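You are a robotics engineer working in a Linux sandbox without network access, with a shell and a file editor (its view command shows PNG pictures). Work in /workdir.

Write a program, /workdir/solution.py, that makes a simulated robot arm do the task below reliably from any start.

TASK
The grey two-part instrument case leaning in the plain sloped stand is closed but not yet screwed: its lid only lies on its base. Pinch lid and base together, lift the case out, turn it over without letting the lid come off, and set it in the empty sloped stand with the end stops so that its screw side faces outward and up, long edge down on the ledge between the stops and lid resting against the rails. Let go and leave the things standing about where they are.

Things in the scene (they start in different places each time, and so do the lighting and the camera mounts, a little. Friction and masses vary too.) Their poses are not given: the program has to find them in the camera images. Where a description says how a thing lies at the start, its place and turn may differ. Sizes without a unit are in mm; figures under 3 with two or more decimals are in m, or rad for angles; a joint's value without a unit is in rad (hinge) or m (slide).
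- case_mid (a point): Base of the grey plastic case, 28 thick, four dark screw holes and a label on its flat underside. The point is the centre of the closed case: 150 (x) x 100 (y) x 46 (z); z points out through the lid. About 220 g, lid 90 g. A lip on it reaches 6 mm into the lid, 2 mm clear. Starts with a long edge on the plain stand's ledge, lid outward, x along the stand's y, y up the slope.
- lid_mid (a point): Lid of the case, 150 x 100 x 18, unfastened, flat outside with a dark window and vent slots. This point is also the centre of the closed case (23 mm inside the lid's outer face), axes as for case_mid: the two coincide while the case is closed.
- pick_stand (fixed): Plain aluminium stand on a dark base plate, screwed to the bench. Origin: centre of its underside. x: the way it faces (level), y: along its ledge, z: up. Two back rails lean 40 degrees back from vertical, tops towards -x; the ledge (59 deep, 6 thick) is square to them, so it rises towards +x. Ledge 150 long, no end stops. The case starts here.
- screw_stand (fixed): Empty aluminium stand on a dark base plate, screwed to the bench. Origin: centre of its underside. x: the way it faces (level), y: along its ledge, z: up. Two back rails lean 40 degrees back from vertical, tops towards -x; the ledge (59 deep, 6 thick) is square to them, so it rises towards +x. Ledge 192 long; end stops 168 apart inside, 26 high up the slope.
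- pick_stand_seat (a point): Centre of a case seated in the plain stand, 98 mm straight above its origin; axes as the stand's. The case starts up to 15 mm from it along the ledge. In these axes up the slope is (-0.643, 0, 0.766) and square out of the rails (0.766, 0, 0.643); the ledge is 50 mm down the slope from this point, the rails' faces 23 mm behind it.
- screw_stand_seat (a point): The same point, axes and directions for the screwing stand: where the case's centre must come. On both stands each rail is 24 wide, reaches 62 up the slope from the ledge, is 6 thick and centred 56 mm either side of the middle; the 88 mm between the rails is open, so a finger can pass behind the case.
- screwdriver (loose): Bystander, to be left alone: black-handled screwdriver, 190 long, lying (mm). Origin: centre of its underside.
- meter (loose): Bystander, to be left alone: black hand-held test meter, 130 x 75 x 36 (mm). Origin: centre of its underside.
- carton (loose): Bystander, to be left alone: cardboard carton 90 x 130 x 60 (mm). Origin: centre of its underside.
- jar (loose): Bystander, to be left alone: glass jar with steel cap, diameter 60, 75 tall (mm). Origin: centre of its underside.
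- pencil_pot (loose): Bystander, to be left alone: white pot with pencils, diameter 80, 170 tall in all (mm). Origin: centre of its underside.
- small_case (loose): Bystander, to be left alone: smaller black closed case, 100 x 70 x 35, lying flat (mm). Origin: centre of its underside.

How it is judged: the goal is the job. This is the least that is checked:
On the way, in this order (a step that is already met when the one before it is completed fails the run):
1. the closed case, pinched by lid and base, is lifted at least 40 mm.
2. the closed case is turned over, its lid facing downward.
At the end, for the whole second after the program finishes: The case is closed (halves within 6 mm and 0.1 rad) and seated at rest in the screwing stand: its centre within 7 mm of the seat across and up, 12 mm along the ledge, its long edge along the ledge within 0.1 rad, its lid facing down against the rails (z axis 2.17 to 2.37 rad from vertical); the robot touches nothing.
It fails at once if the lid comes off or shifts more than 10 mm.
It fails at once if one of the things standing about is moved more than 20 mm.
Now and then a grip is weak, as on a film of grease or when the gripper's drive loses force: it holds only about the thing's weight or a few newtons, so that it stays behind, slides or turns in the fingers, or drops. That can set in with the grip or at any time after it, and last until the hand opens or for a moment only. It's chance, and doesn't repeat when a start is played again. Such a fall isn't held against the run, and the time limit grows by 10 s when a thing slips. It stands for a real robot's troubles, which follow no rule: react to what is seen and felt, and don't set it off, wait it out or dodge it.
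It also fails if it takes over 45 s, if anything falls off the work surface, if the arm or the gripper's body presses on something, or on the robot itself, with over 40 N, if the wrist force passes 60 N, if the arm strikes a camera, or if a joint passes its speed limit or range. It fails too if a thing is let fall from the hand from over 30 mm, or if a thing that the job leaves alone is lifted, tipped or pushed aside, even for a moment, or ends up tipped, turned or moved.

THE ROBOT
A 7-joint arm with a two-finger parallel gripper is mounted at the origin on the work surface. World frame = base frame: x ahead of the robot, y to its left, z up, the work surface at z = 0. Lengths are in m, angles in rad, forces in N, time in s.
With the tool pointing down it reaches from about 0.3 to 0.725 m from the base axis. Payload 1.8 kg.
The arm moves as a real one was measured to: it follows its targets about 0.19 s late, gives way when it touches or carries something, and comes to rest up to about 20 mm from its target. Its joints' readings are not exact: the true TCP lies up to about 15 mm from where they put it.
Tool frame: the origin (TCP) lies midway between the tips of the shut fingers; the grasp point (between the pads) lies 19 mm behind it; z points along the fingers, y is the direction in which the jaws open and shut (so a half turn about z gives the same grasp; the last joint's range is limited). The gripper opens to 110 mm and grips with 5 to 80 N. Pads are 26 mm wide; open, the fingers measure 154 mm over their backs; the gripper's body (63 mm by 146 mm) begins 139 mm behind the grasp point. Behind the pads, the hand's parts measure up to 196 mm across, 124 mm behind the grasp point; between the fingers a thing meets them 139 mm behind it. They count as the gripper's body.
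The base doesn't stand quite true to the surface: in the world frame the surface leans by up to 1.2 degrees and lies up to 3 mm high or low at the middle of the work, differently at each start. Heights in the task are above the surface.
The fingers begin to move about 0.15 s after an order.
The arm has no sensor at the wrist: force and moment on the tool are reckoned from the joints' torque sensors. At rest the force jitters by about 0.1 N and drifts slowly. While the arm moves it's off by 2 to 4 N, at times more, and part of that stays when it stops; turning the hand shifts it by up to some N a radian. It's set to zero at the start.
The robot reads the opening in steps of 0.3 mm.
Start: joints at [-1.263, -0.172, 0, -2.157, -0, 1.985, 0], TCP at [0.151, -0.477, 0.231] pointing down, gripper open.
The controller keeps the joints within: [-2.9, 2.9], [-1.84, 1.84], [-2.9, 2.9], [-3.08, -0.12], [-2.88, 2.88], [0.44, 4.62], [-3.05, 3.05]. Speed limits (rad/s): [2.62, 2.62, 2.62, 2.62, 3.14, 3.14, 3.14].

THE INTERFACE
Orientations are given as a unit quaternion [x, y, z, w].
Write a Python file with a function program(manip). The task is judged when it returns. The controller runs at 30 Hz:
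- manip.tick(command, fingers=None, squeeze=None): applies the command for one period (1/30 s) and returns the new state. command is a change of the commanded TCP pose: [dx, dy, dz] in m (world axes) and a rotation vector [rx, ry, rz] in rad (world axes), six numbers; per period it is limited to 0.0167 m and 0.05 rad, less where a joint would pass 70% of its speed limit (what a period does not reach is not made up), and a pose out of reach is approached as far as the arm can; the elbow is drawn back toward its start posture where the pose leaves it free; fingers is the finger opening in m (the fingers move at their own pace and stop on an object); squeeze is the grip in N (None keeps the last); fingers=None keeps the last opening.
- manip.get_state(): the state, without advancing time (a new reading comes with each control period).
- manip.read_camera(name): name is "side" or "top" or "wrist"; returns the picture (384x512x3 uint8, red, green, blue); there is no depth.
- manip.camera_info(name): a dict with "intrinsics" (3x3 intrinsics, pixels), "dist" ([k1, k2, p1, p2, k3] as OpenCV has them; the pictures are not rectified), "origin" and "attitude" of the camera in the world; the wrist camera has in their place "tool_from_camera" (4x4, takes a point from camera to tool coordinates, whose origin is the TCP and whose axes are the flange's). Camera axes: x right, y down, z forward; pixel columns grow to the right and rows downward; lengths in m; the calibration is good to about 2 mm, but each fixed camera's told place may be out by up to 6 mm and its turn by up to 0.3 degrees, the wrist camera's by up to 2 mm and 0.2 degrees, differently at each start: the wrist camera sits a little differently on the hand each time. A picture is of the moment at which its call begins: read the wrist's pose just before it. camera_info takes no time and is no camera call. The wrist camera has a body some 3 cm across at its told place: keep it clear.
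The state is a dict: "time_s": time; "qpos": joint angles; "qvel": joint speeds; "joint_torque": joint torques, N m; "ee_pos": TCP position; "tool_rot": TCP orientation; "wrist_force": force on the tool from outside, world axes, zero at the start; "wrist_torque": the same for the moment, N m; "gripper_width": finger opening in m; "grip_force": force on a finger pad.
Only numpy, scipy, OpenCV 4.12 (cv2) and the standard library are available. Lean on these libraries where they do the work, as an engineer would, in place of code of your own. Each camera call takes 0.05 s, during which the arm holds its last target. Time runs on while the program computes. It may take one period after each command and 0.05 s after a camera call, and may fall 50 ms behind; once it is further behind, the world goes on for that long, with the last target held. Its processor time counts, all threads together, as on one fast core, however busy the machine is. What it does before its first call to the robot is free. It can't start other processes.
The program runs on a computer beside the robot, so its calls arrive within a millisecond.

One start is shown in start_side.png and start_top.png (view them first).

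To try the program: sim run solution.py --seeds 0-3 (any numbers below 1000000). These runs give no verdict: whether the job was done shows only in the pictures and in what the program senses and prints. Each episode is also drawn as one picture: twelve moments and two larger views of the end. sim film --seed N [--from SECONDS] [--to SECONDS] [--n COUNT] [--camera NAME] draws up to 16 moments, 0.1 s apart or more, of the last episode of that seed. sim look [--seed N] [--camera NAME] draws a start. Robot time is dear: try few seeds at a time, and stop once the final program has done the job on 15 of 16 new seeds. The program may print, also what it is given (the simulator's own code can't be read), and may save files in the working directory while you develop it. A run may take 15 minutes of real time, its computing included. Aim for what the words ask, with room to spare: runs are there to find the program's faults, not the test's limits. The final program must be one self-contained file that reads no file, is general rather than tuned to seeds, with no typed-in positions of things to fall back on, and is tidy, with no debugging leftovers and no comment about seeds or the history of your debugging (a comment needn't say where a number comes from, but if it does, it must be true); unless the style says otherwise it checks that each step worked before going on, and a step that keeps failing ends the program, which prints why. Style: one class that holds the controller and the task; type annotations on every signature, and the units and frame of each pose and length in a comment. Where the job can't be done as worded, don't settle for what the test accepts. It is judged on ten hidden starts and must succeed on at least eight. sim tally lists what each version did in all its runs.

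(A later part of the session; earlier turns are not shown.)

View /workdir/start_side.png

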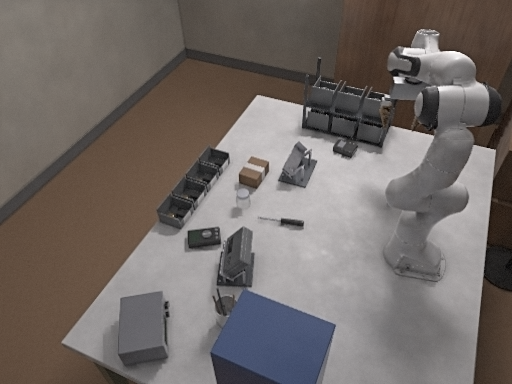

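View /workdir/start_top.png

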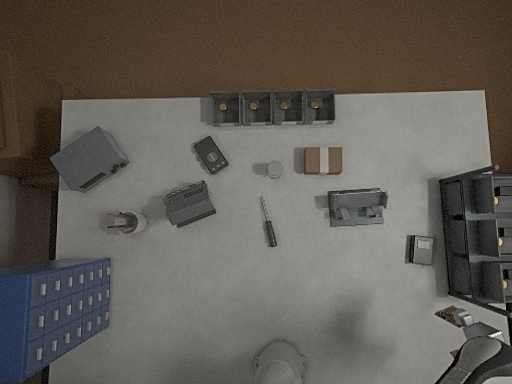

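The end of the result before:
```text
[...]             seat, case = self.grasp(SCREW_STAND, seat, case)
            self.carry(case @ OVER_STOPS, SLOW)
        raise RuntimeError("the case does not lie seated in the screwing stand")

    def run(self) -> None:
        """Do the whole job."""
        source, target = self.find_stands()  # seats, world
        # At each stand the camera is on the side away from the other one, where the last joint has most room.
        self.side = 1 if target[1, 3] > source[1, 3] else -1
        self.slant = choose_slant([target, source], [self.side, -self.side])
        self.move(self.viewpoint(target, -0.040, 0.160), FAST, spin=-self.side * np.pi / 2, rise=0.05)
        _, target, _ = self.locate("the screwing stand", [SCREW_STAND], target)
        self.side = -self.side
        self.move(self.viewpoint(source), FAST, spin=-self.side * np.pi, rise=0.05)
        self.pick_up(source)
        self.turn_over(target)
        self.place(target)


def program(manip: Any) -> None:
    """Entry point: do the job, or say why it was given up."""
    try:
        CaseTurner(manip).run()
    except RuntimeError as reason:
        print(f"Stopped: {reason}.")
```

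```bash
cd /workdir && sim run solution.py --seeds 112-115; sim tally
```

View /workdir/pics/film_34_111.png

```text
seed 112: ran (28.79 s, 1.64 s of it while the program computed)
  peaks (forces smoothed over 0.04 s; joint_speed as a share of its limit): {'wrist_N': 5.27, 'joint_speed': 0.27}
  printed:
    Done: the case is seated, screw side out, -1.0 mm along the ledge, 1.7 mm up and 0.7 mm out from the seat as the wrist camera sees it.
seed 113: ran (28.93 s, 1.78 s of it while the program computed)
  peaks (forces smoothed over 0.04 s; joint_speed as a share of its limit): {'wrist_N': 3.53, 'joint_speed': 0.36}
  printed:
    Done: the case is seated, screw side out, -0.3 mm along the ledge, 1.4 mm up and 0.5 mm out from the seat as the wrist camera sees it.
seed 114: ran (29.9 s, 1.75 s of it while the program computed)
  peaks (forces smoothed over 0.04 s; joint_speed as a share of its limit): {'wrist_N': 4.11, 'joint_speed': 0.32}
  printed:
    Done: the case is seated, screw side out, 0.7 mm along the ledge, 1.1 mm up and 0.4 mm out from the seat as the wrist camera sees it.
seed 115: ran (32.49 s, 1.97 s of it while the program computed)
  peaks (forces smoothed over 0.04 s; joint_speed as a share of its limit): {'wrist_N': 3.96, 'joint_speed': 0.51}
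  printed:
    Done: the case is seated, screw side out, 0.0 mm along the ledge, 0.2 mm up and 0.0 mm out from the seat as the wrist camera sees it.
seed 112 drawn, picture: /workdir/pics/film_38_112.png
seed 113 drawn, picture: /workdir/pics/film_38_113.png
seed 114 drawn, picture: /workdir/pics/film_38_114.png
seed 115 drawn, picture: /workdir/pics/film_38_115.png
4 run
version 1, dev/probe0.py: 2 runs, on seeds 0-1; peak wrist force 0 N, highest fall 0 mm, largest shift of a thing to be left alone 0 mm
version 2, dev/probe1.py: 1 runs, on seeds 0; peak wrist force 1 N, highest fall 0 mm, largest shift of a thing to be left alone 0 mm
version 3, dev/trial.py: 2 runs, on seeds 0-1; peak wrist force 12 N, highest fall 1 mm, largest shift of a thing to be left alone 0 mm
version 4, dev/trial.py: 3 runs, on seeds 20,27,40; peak wrist force 8 N, highest fall 0 mm, largest shift of a thing to be left alone 0 mm
version 5, dev/trial.py: 3 runs, on seeds 20,27,40; peak wrist force 8 N, highest fall 0 mm, largest shift of a thing to be left alone 0 mm
version 6, dev/trial.py: 4 runs, on seeds 2,5,18,35; peak wrist force 10 N, highest fall 0 mm, largest shift of a thing to be left alone 0 mm
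version 7, dev/trial.py: 4 runs, on seeds 20,33,50-51; peak wrist force 18 N, highest fall 0 mm, largest shift of a thing to be left alone 0 mm
version 8, dev/emu_a.py: 1 runs, on seeds 52; peak wrist force 7 N, highest fall 0 mm, largest shift of a thing to be left alone 0 mm
version 9, dev/emu_b.py: 1 runs, on seeds 53; peak wrist force 5 N, highest fall 1 mm, largest shift of a thing to be left alone 0 mm
version 10, dev/emu_c.py: 1 runs, on seeds 54; peak wrist force 12 N, highest fall 4 mm, largest shift of a thing to be left alone 0 mm
version 11, solution.py as it stands: 16 runs, on seeds 100-115; peak wrist force 11 N, highest fall 0 mm, largest shift of a thing to be left alone 0 mm
```

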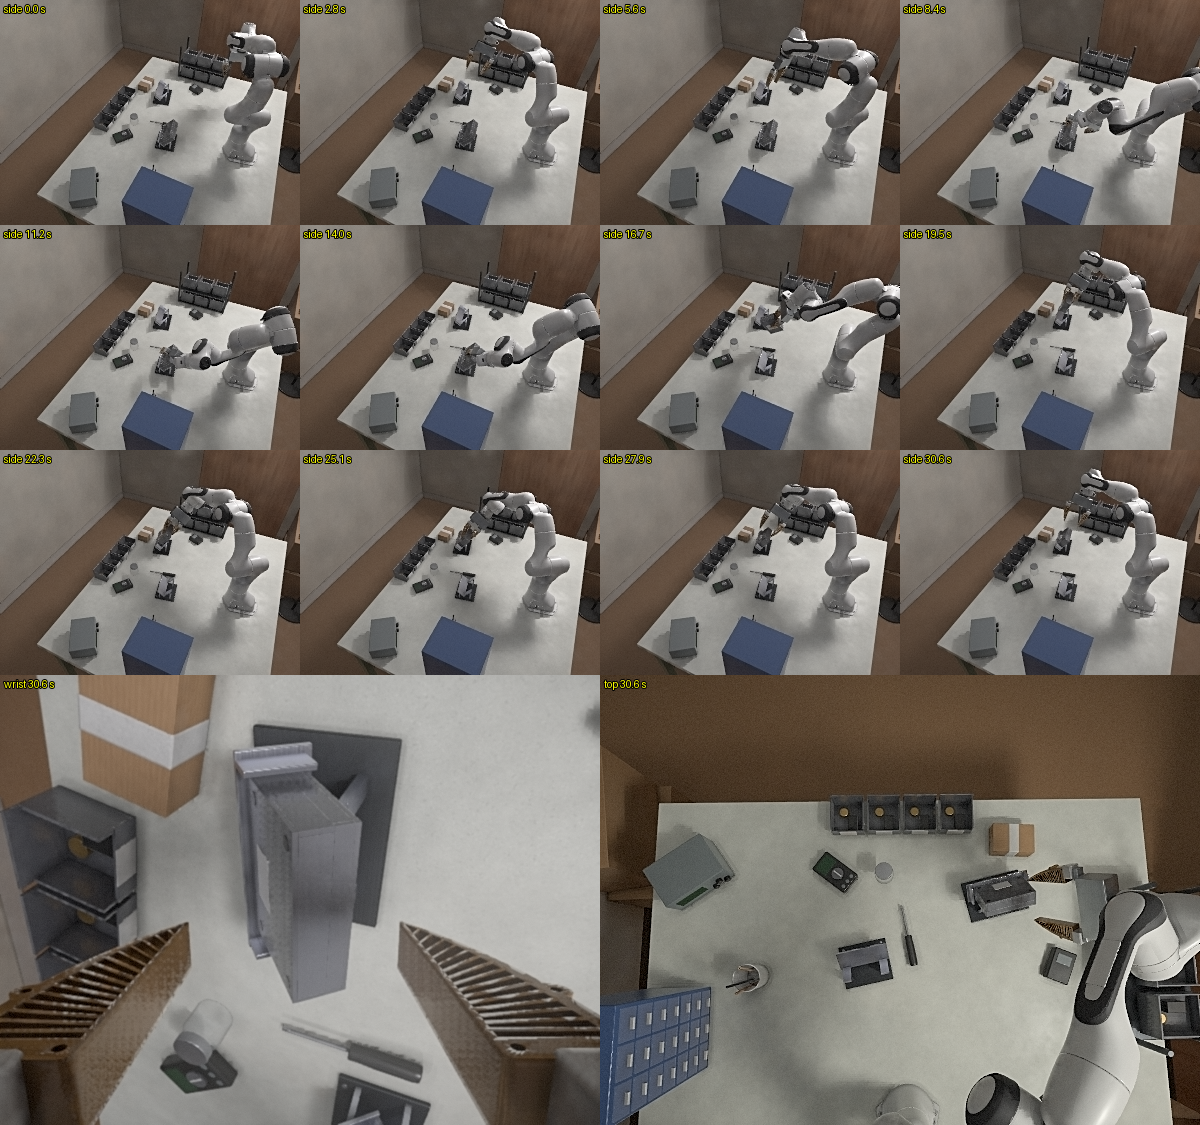

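```bash
cd /workdir && python3 -c "
import cv2,glob,numpy as np
fs=[glob.glob(f'pics/film_*_{s}.png')[-1] for s in range(100,116)]
for k in range(2):
    t=[]
    for f in fs[8*k:8*k+8]:
        im=cv2.imread(f)[675:]
        im=cv2.resize(im,(900,338),interpolation=cv2.INTER_AREA)
        cv2.putText(im,f[-7:-4],(200,25),0,0.8,(0,255,255),2)
        t.append(im)
    cv2.imwrite(f'dev/ends{k}.png',np.vstack([np.hstack(t[i:i+2]) for i in range(0,8,2)]))
"; sed -n 296,428p solution.py
```

View /workdir/dev/ends0.png

View /workdir/dev/ends1.png

```text
    support, frame = 0.0, guess
    for reach in np.minimum((8, 6, 4, 3, 2.5), furthest):  # pixels
        points, normals, polarity = outline(view, placed(frame, model), cover, 0.004)
        if len(points) < 20:
            return 0.0, guess
        local, pixels = transform(inverse(frame), points), project(view, points)
        shift, weight = match_edges(view["image"], pixels, normals, polarity, reach)
        slope = np.stack([((project(view, transform(frame @ pose(d[:3], d[3:]), local)) - pixels) * normals).sum(1)
                          for d in 1e-5 * np.eye(6)], axis=1) / 1e-5
        pull, step = offset(frame, guess) / spread ** 2, np.zeros(6)
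        for scale in reach / np.array([1, 2, 4, 5]):
            trust = 0.3 * weight / (1 + ((shift - slope @ step) / scale) ** 2) ** 2
            step = np.linalg.solve(slope.T @ (trust[:, None] * slope) + np.diag(spread ** -2),
                                   slope.T @ (trust * shift) + pull)
        frame = frame @ pose(step[:3], step[3:])
        support = float(((np.abs(shift - slope @ step) < 1) & (weight > 0.1)).mean())
    return support, frame


def border_maps(view: View) -> dict[str, Array]:
    """How much, 0 to 1, each pixel looks like the left, right or top border of a plain area.

    Thin seams are filtered out, and the fingers' ribs do not count because nothing next to them is plain.
    """
    image = np.log(cv2.GaussianBlur(cv2.medianBlur(view["raw"], 5).astype(np.float32), (0, 0), 0.8) + 30)
    changes = [np.linalg.norm(cv2.Sobel(image, cv2.CV_32F, *d, scale=1 / 8), axis=2) for d in ((1, 0), (0, 1))]
    columns, rows = (change / (change + 0.06) for change in changes)
    busy = cv2.blur(np.maximum(columns, rows), (5, 5))
    return {"left": columns * (1 - np.roll(busy, -6, axis=1)), "right": columns * (1 - np.roll(busy, 6, axis=1)),
            "top": rows * (1 - np.roll(busy, -6, axis=0))}


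def search_pinched(view: View, guess: Array, side: int, twists: Array, reach: float,
                   clear: bool) -> tuple[float, float, Array]:
    """Find the pinched case among twists (case frame) of a guess (world), and up to `reach` m along its x.

    The camera looks at the upper face and at the end face side * x, whose lower edge is used only if
    the case is `clear` of a stand. Returns the score of the guess, the best score and the best pose (world).
    """
    maps = border_maps(view)

    def score(frame: Array, moves: Array, edges: list[tuple[str, ArrayLike, ArrayLike]]) -> Array:
        turns, total = Rotation.from_rotvec(moves[:, 3:]).as_matrix().transpose(0, 2, 1), 0.0
        for name, start, end in edges:
            points = np.linspace(start, end, 20) * CASE_HALF @ turns + moves[:, None, :3]
            total = total + sample(maps[name], project(view, transform(frame, points))).mean(1)
        return total / len(edges)

    # Each edge: its map, and its two ends as shares of the case's half sizes
    faces = (("left", -side), ("right", side))
    long = [(name, (-0.3 * side, 1, z), (0.95 * side, 1, z)) for name, z in faces]
    every = long + [(name, (side, 0.9, z), (side, -0.7, z)) for name, z in faces]
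    every += [("top", (side, y, -0.85), (side, y, 0.85)) for y in ((1, -1) if clear else (1,))]
    lengthwise = twist_grid(np.arange(-reach, reach, 0.0008), (-0.002, 0, 0.002), 0, 0, 0, np.linspace(-0.1, 0.1, 13))
    fine = twist_grid(*[np.linspace(-0.0015, 0.0015, 11)] * 2, 0, 0, 0, np.linspace(-0.02, 0.02, 9))
    case = guess
    for moves, edges in ((twists, long), (lengthwise, every), (fine, every)):
        scores = score(case, moves, edges)
        case = case @ pose(*np.split(moves[scores.argmax()], 2))
    return float(score(guess, np.zeros((1, 6)), every)[0]), float(scores.max()), case


def twist_grid(*axes: ArrayLike) -> Array:
    """All twists that combine the values given for each of the six components."""
    return np.stack(np.meshgrid(*axes, indexing="ij"), axis=-1).reshape(-1, 6)


# Stations of the case on its way out of a seat and into one, in the seat frame (m, rad). They lie over the
# ledge, so that a case which escapes the fingers there drops back into the stand.
ABOVE = pose((0, 0.090, 0.058), (0.2, 0, 0))
OVER_STOPS = pose((0, 0.038, 0.022), (0.06, 0, 0))
RAISED = pose((0, 0.018, 0.006))
NEARLY_HOME = pose((0, 0.006, 0.005))
ON_RAILS = pose((0, 0.004, -0.006))  # the arm gives way where these two reach into the stand
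ON_LEDGE = pose((0, -0.004, -0.006))


class CaseTurner:
    """The arm's controller and the task. A step that keeps failing raises RuntimeError."""

    def __init__(self, manip: Any) -> None:
        self.manip = manip
        self.state = manip.get_state()
        self.aim = self.tool()  # pose of the tool that is wanted, world
        self.sent = self.aim.copy()  # pose of the tool that is commanded, world
        self.trim = np.zeros(6)  # twist added to the aim against sag and joint friction, world
        self.trail = deque([self.aim] * LAG, maxlen=LAG)  # the latest aims
        self.side = 1  # end of the ledge, along seat x, at which the wrist camera is
        self.slant = 0.0  # rad, of the hand towards that end
        self.held: Array | None = None  # pose of the case in the tool frame while it is pinched
        self.has_slipped = False

    # Controller

    def tool(self) -> Array:
        """Measured pose of the tool, world."""
        return pose(self.state["ee_pos"], Rotation.from_quat(self.state["tool_rot"]).as_rotvec())

    def tick(self, aim: Array, gain: float = 0.0, fingers: float | None = None) -> None:
        """One period towards a tool pose (world); `gain` is the share of the error taken into the trim."""
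        self.trim += gain * difference(self.tool(), self.trail[0])
        command = difference(self.sent, displaced(aim, self.trim))
        command /= max(1.0, np.linalg.norm(command[:3]) / MAX_SHIFT, np.linalg.norm(command[3:]) / MAX_TURN)
        self.state = self.manip.tick(command, fingers=fingers, squeeze=HARD_SQUEEZE if self.has_slipped else SQUEEZE)
        self.aim, self.sent = aim, displaced(self.sent, command)
        self.trail.append(aim)
        if self.held is not None and self.state["gripper_width"] < CASE_HALF[2]:
            print("The case has dropped out of the fingers.")
            self.held, self.has_slipped = None, True

    def move(self, goal: Array, speed: float, spin: float = 0.0, rise: float = 0.0, gain: float = 0.04,
             limit: float = np.inf) -> bool:
        """Move the tool to a pose (world) at up to `speed` m/s; False if it had to stop on the way.

        `spin` rad of the turn are made about tool z, and the path arches `rise` m upward. The move stops
        if the wrist force changes by over `limit` N or the case is lost.
        """
        start, force, holding = self.aim, np.array(self.state["wrist_force"]), self.held is not None
        twist = difference(start, goal @ pose(rotvec=(0, 0, -spin)))
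        angle = np.linalg.norm(twist[3:] + spin * (start[:3, 2] + goal[:3, 2]) / 2)
        duration = 0.35 + 1.3 * max(np.linalg.norm(twist[:3]) / speed, angle / TURN_RATE)
        phase = np.linspace(0, 1, int(duration / PERIOD) + 2)[1:-1]
        pace = np.sin(np.pi / 2 * np.minimum(1, np.minimum(phase, 1 - phase) / 0.3))
        for share in np.cumsum(pace) / pace.sum():
            arch = pose((0, 0, 4 * rise * share * (1 - share)))
            self.tick(arch @ displaced(start, share * twist) @ pose(rotvec=(0, 0, share * spin)), gain)
            if np.linalg.norm(self.state["wrist_force"] - force) > limit or (holding and self.held is None):
                return False
        return True

    def carry(self, case: Array, speed: float, **options: float) -> bool:
        """Move the held case to a pose (world); options and result as for move."""
        return self.held is not None and self.move(case @ inverse(self.held), speed, **options)
```

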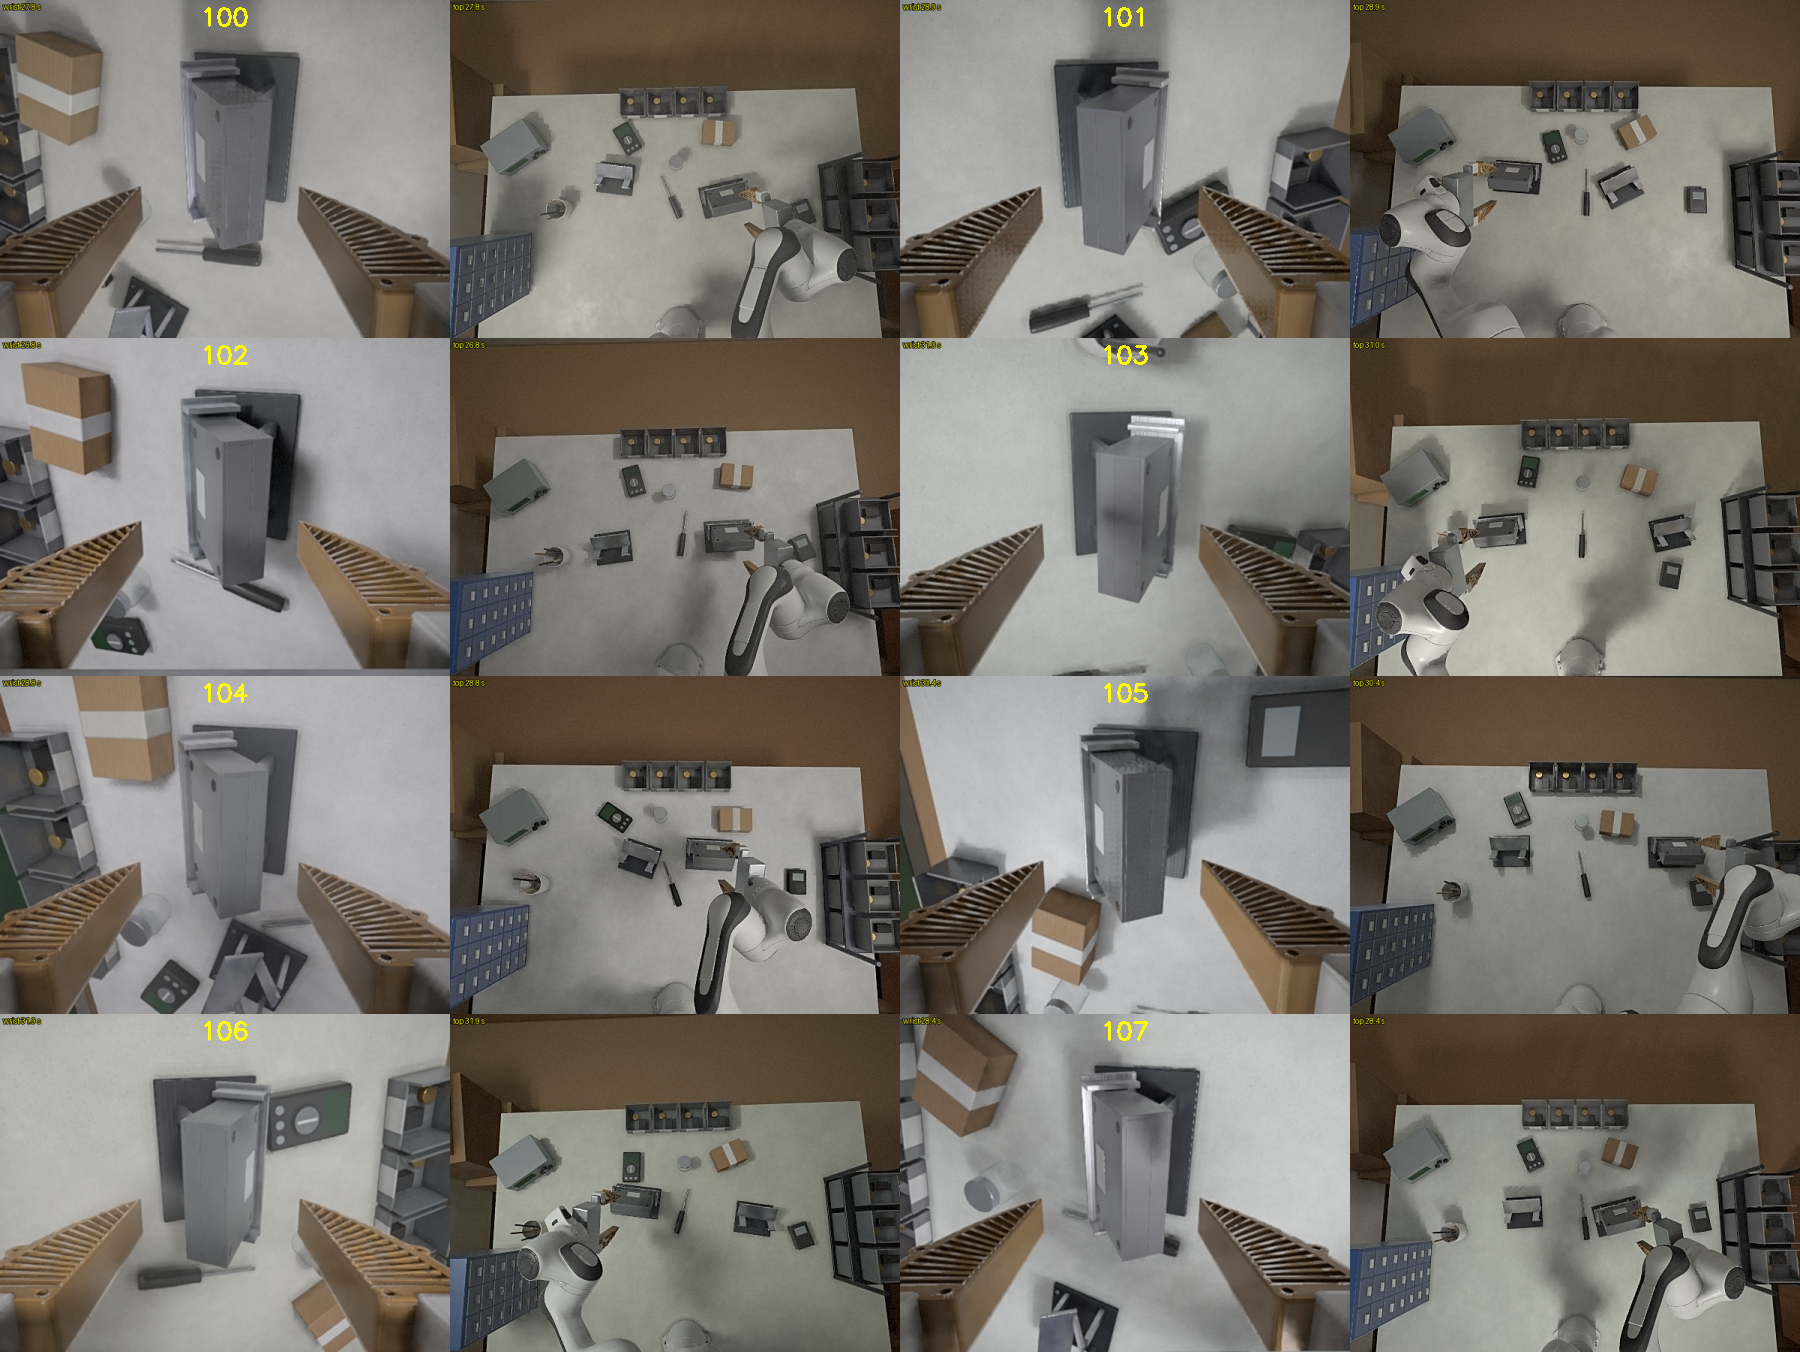

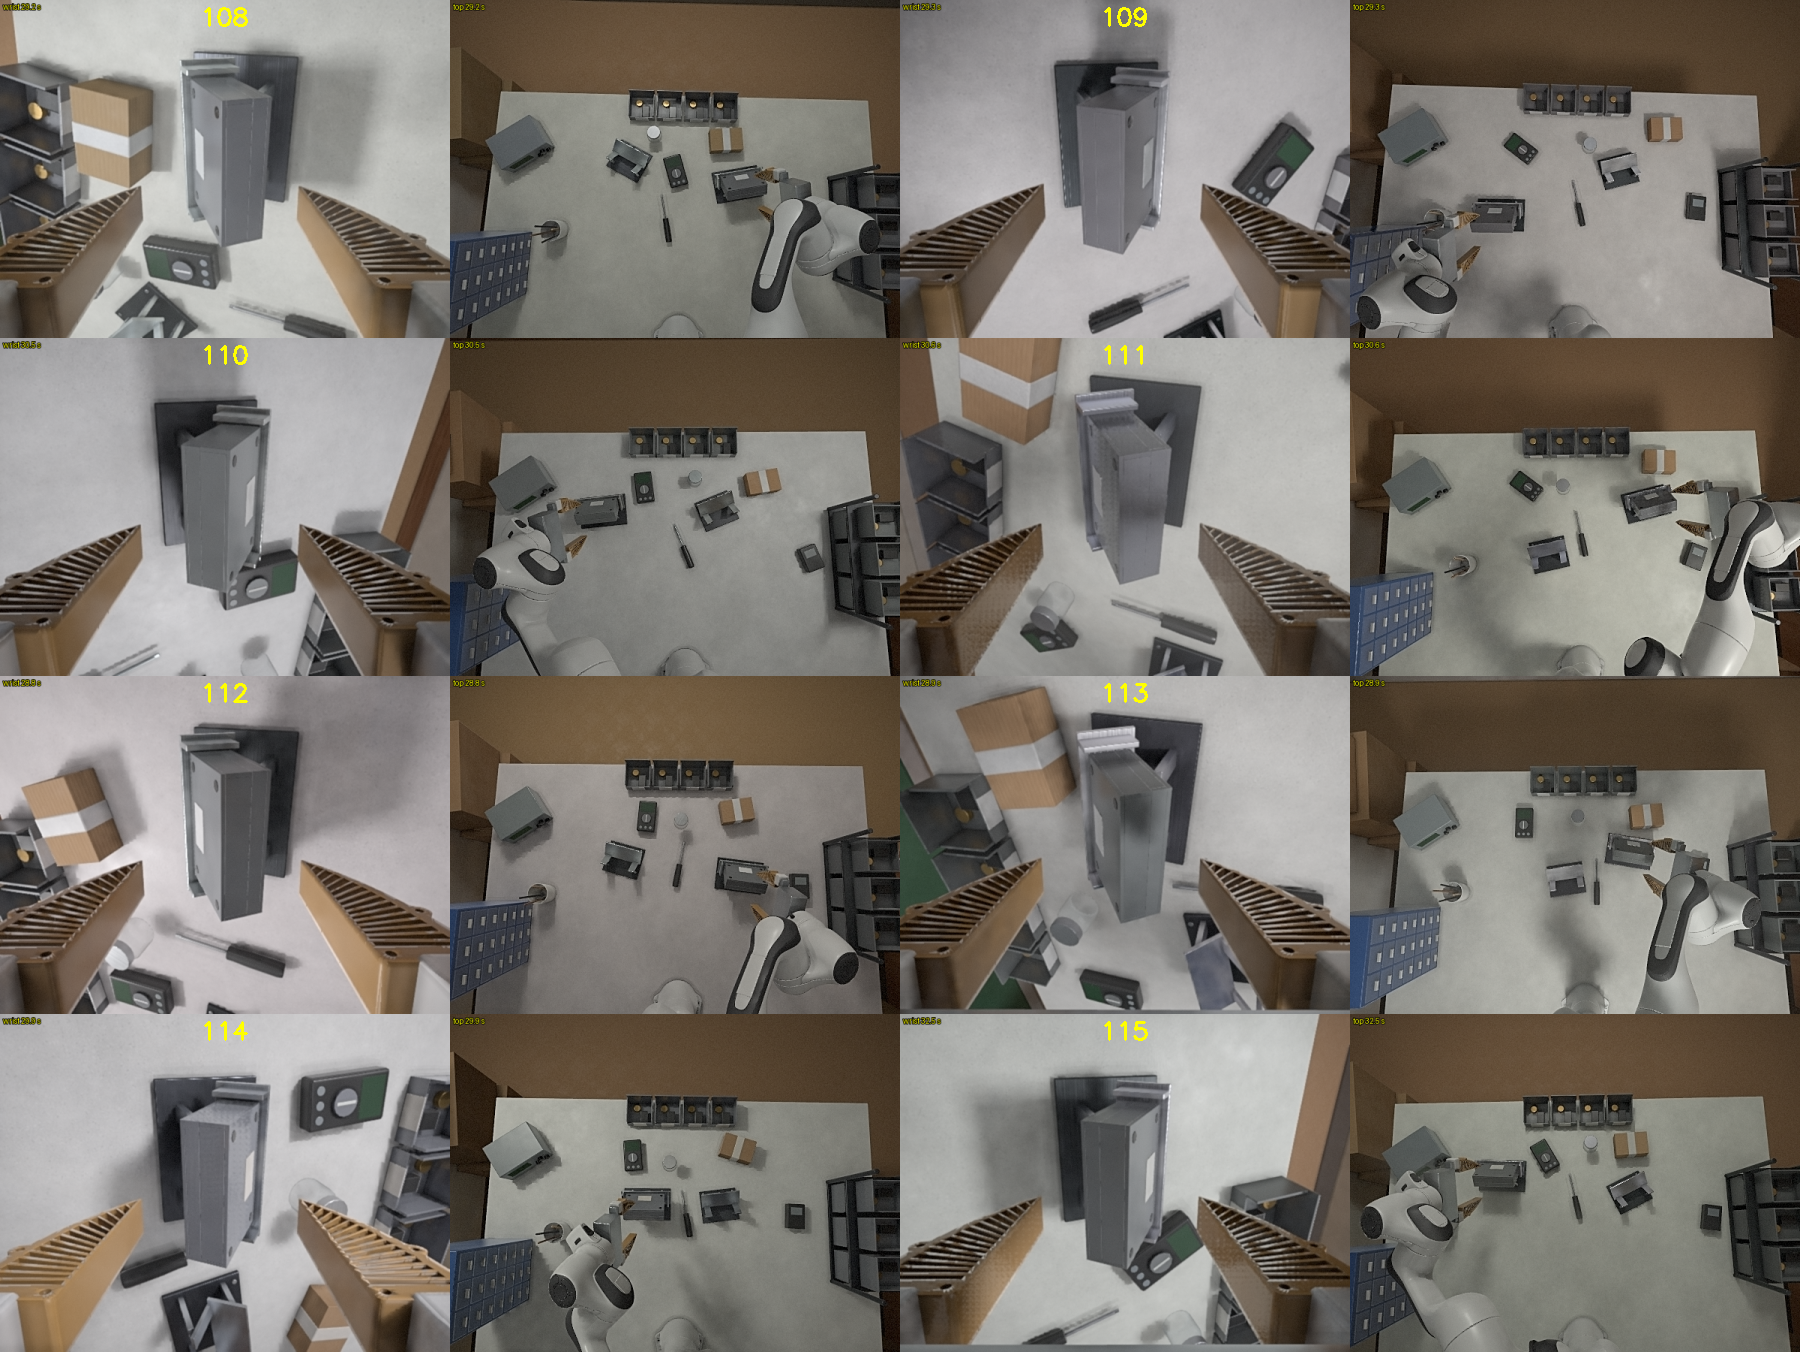

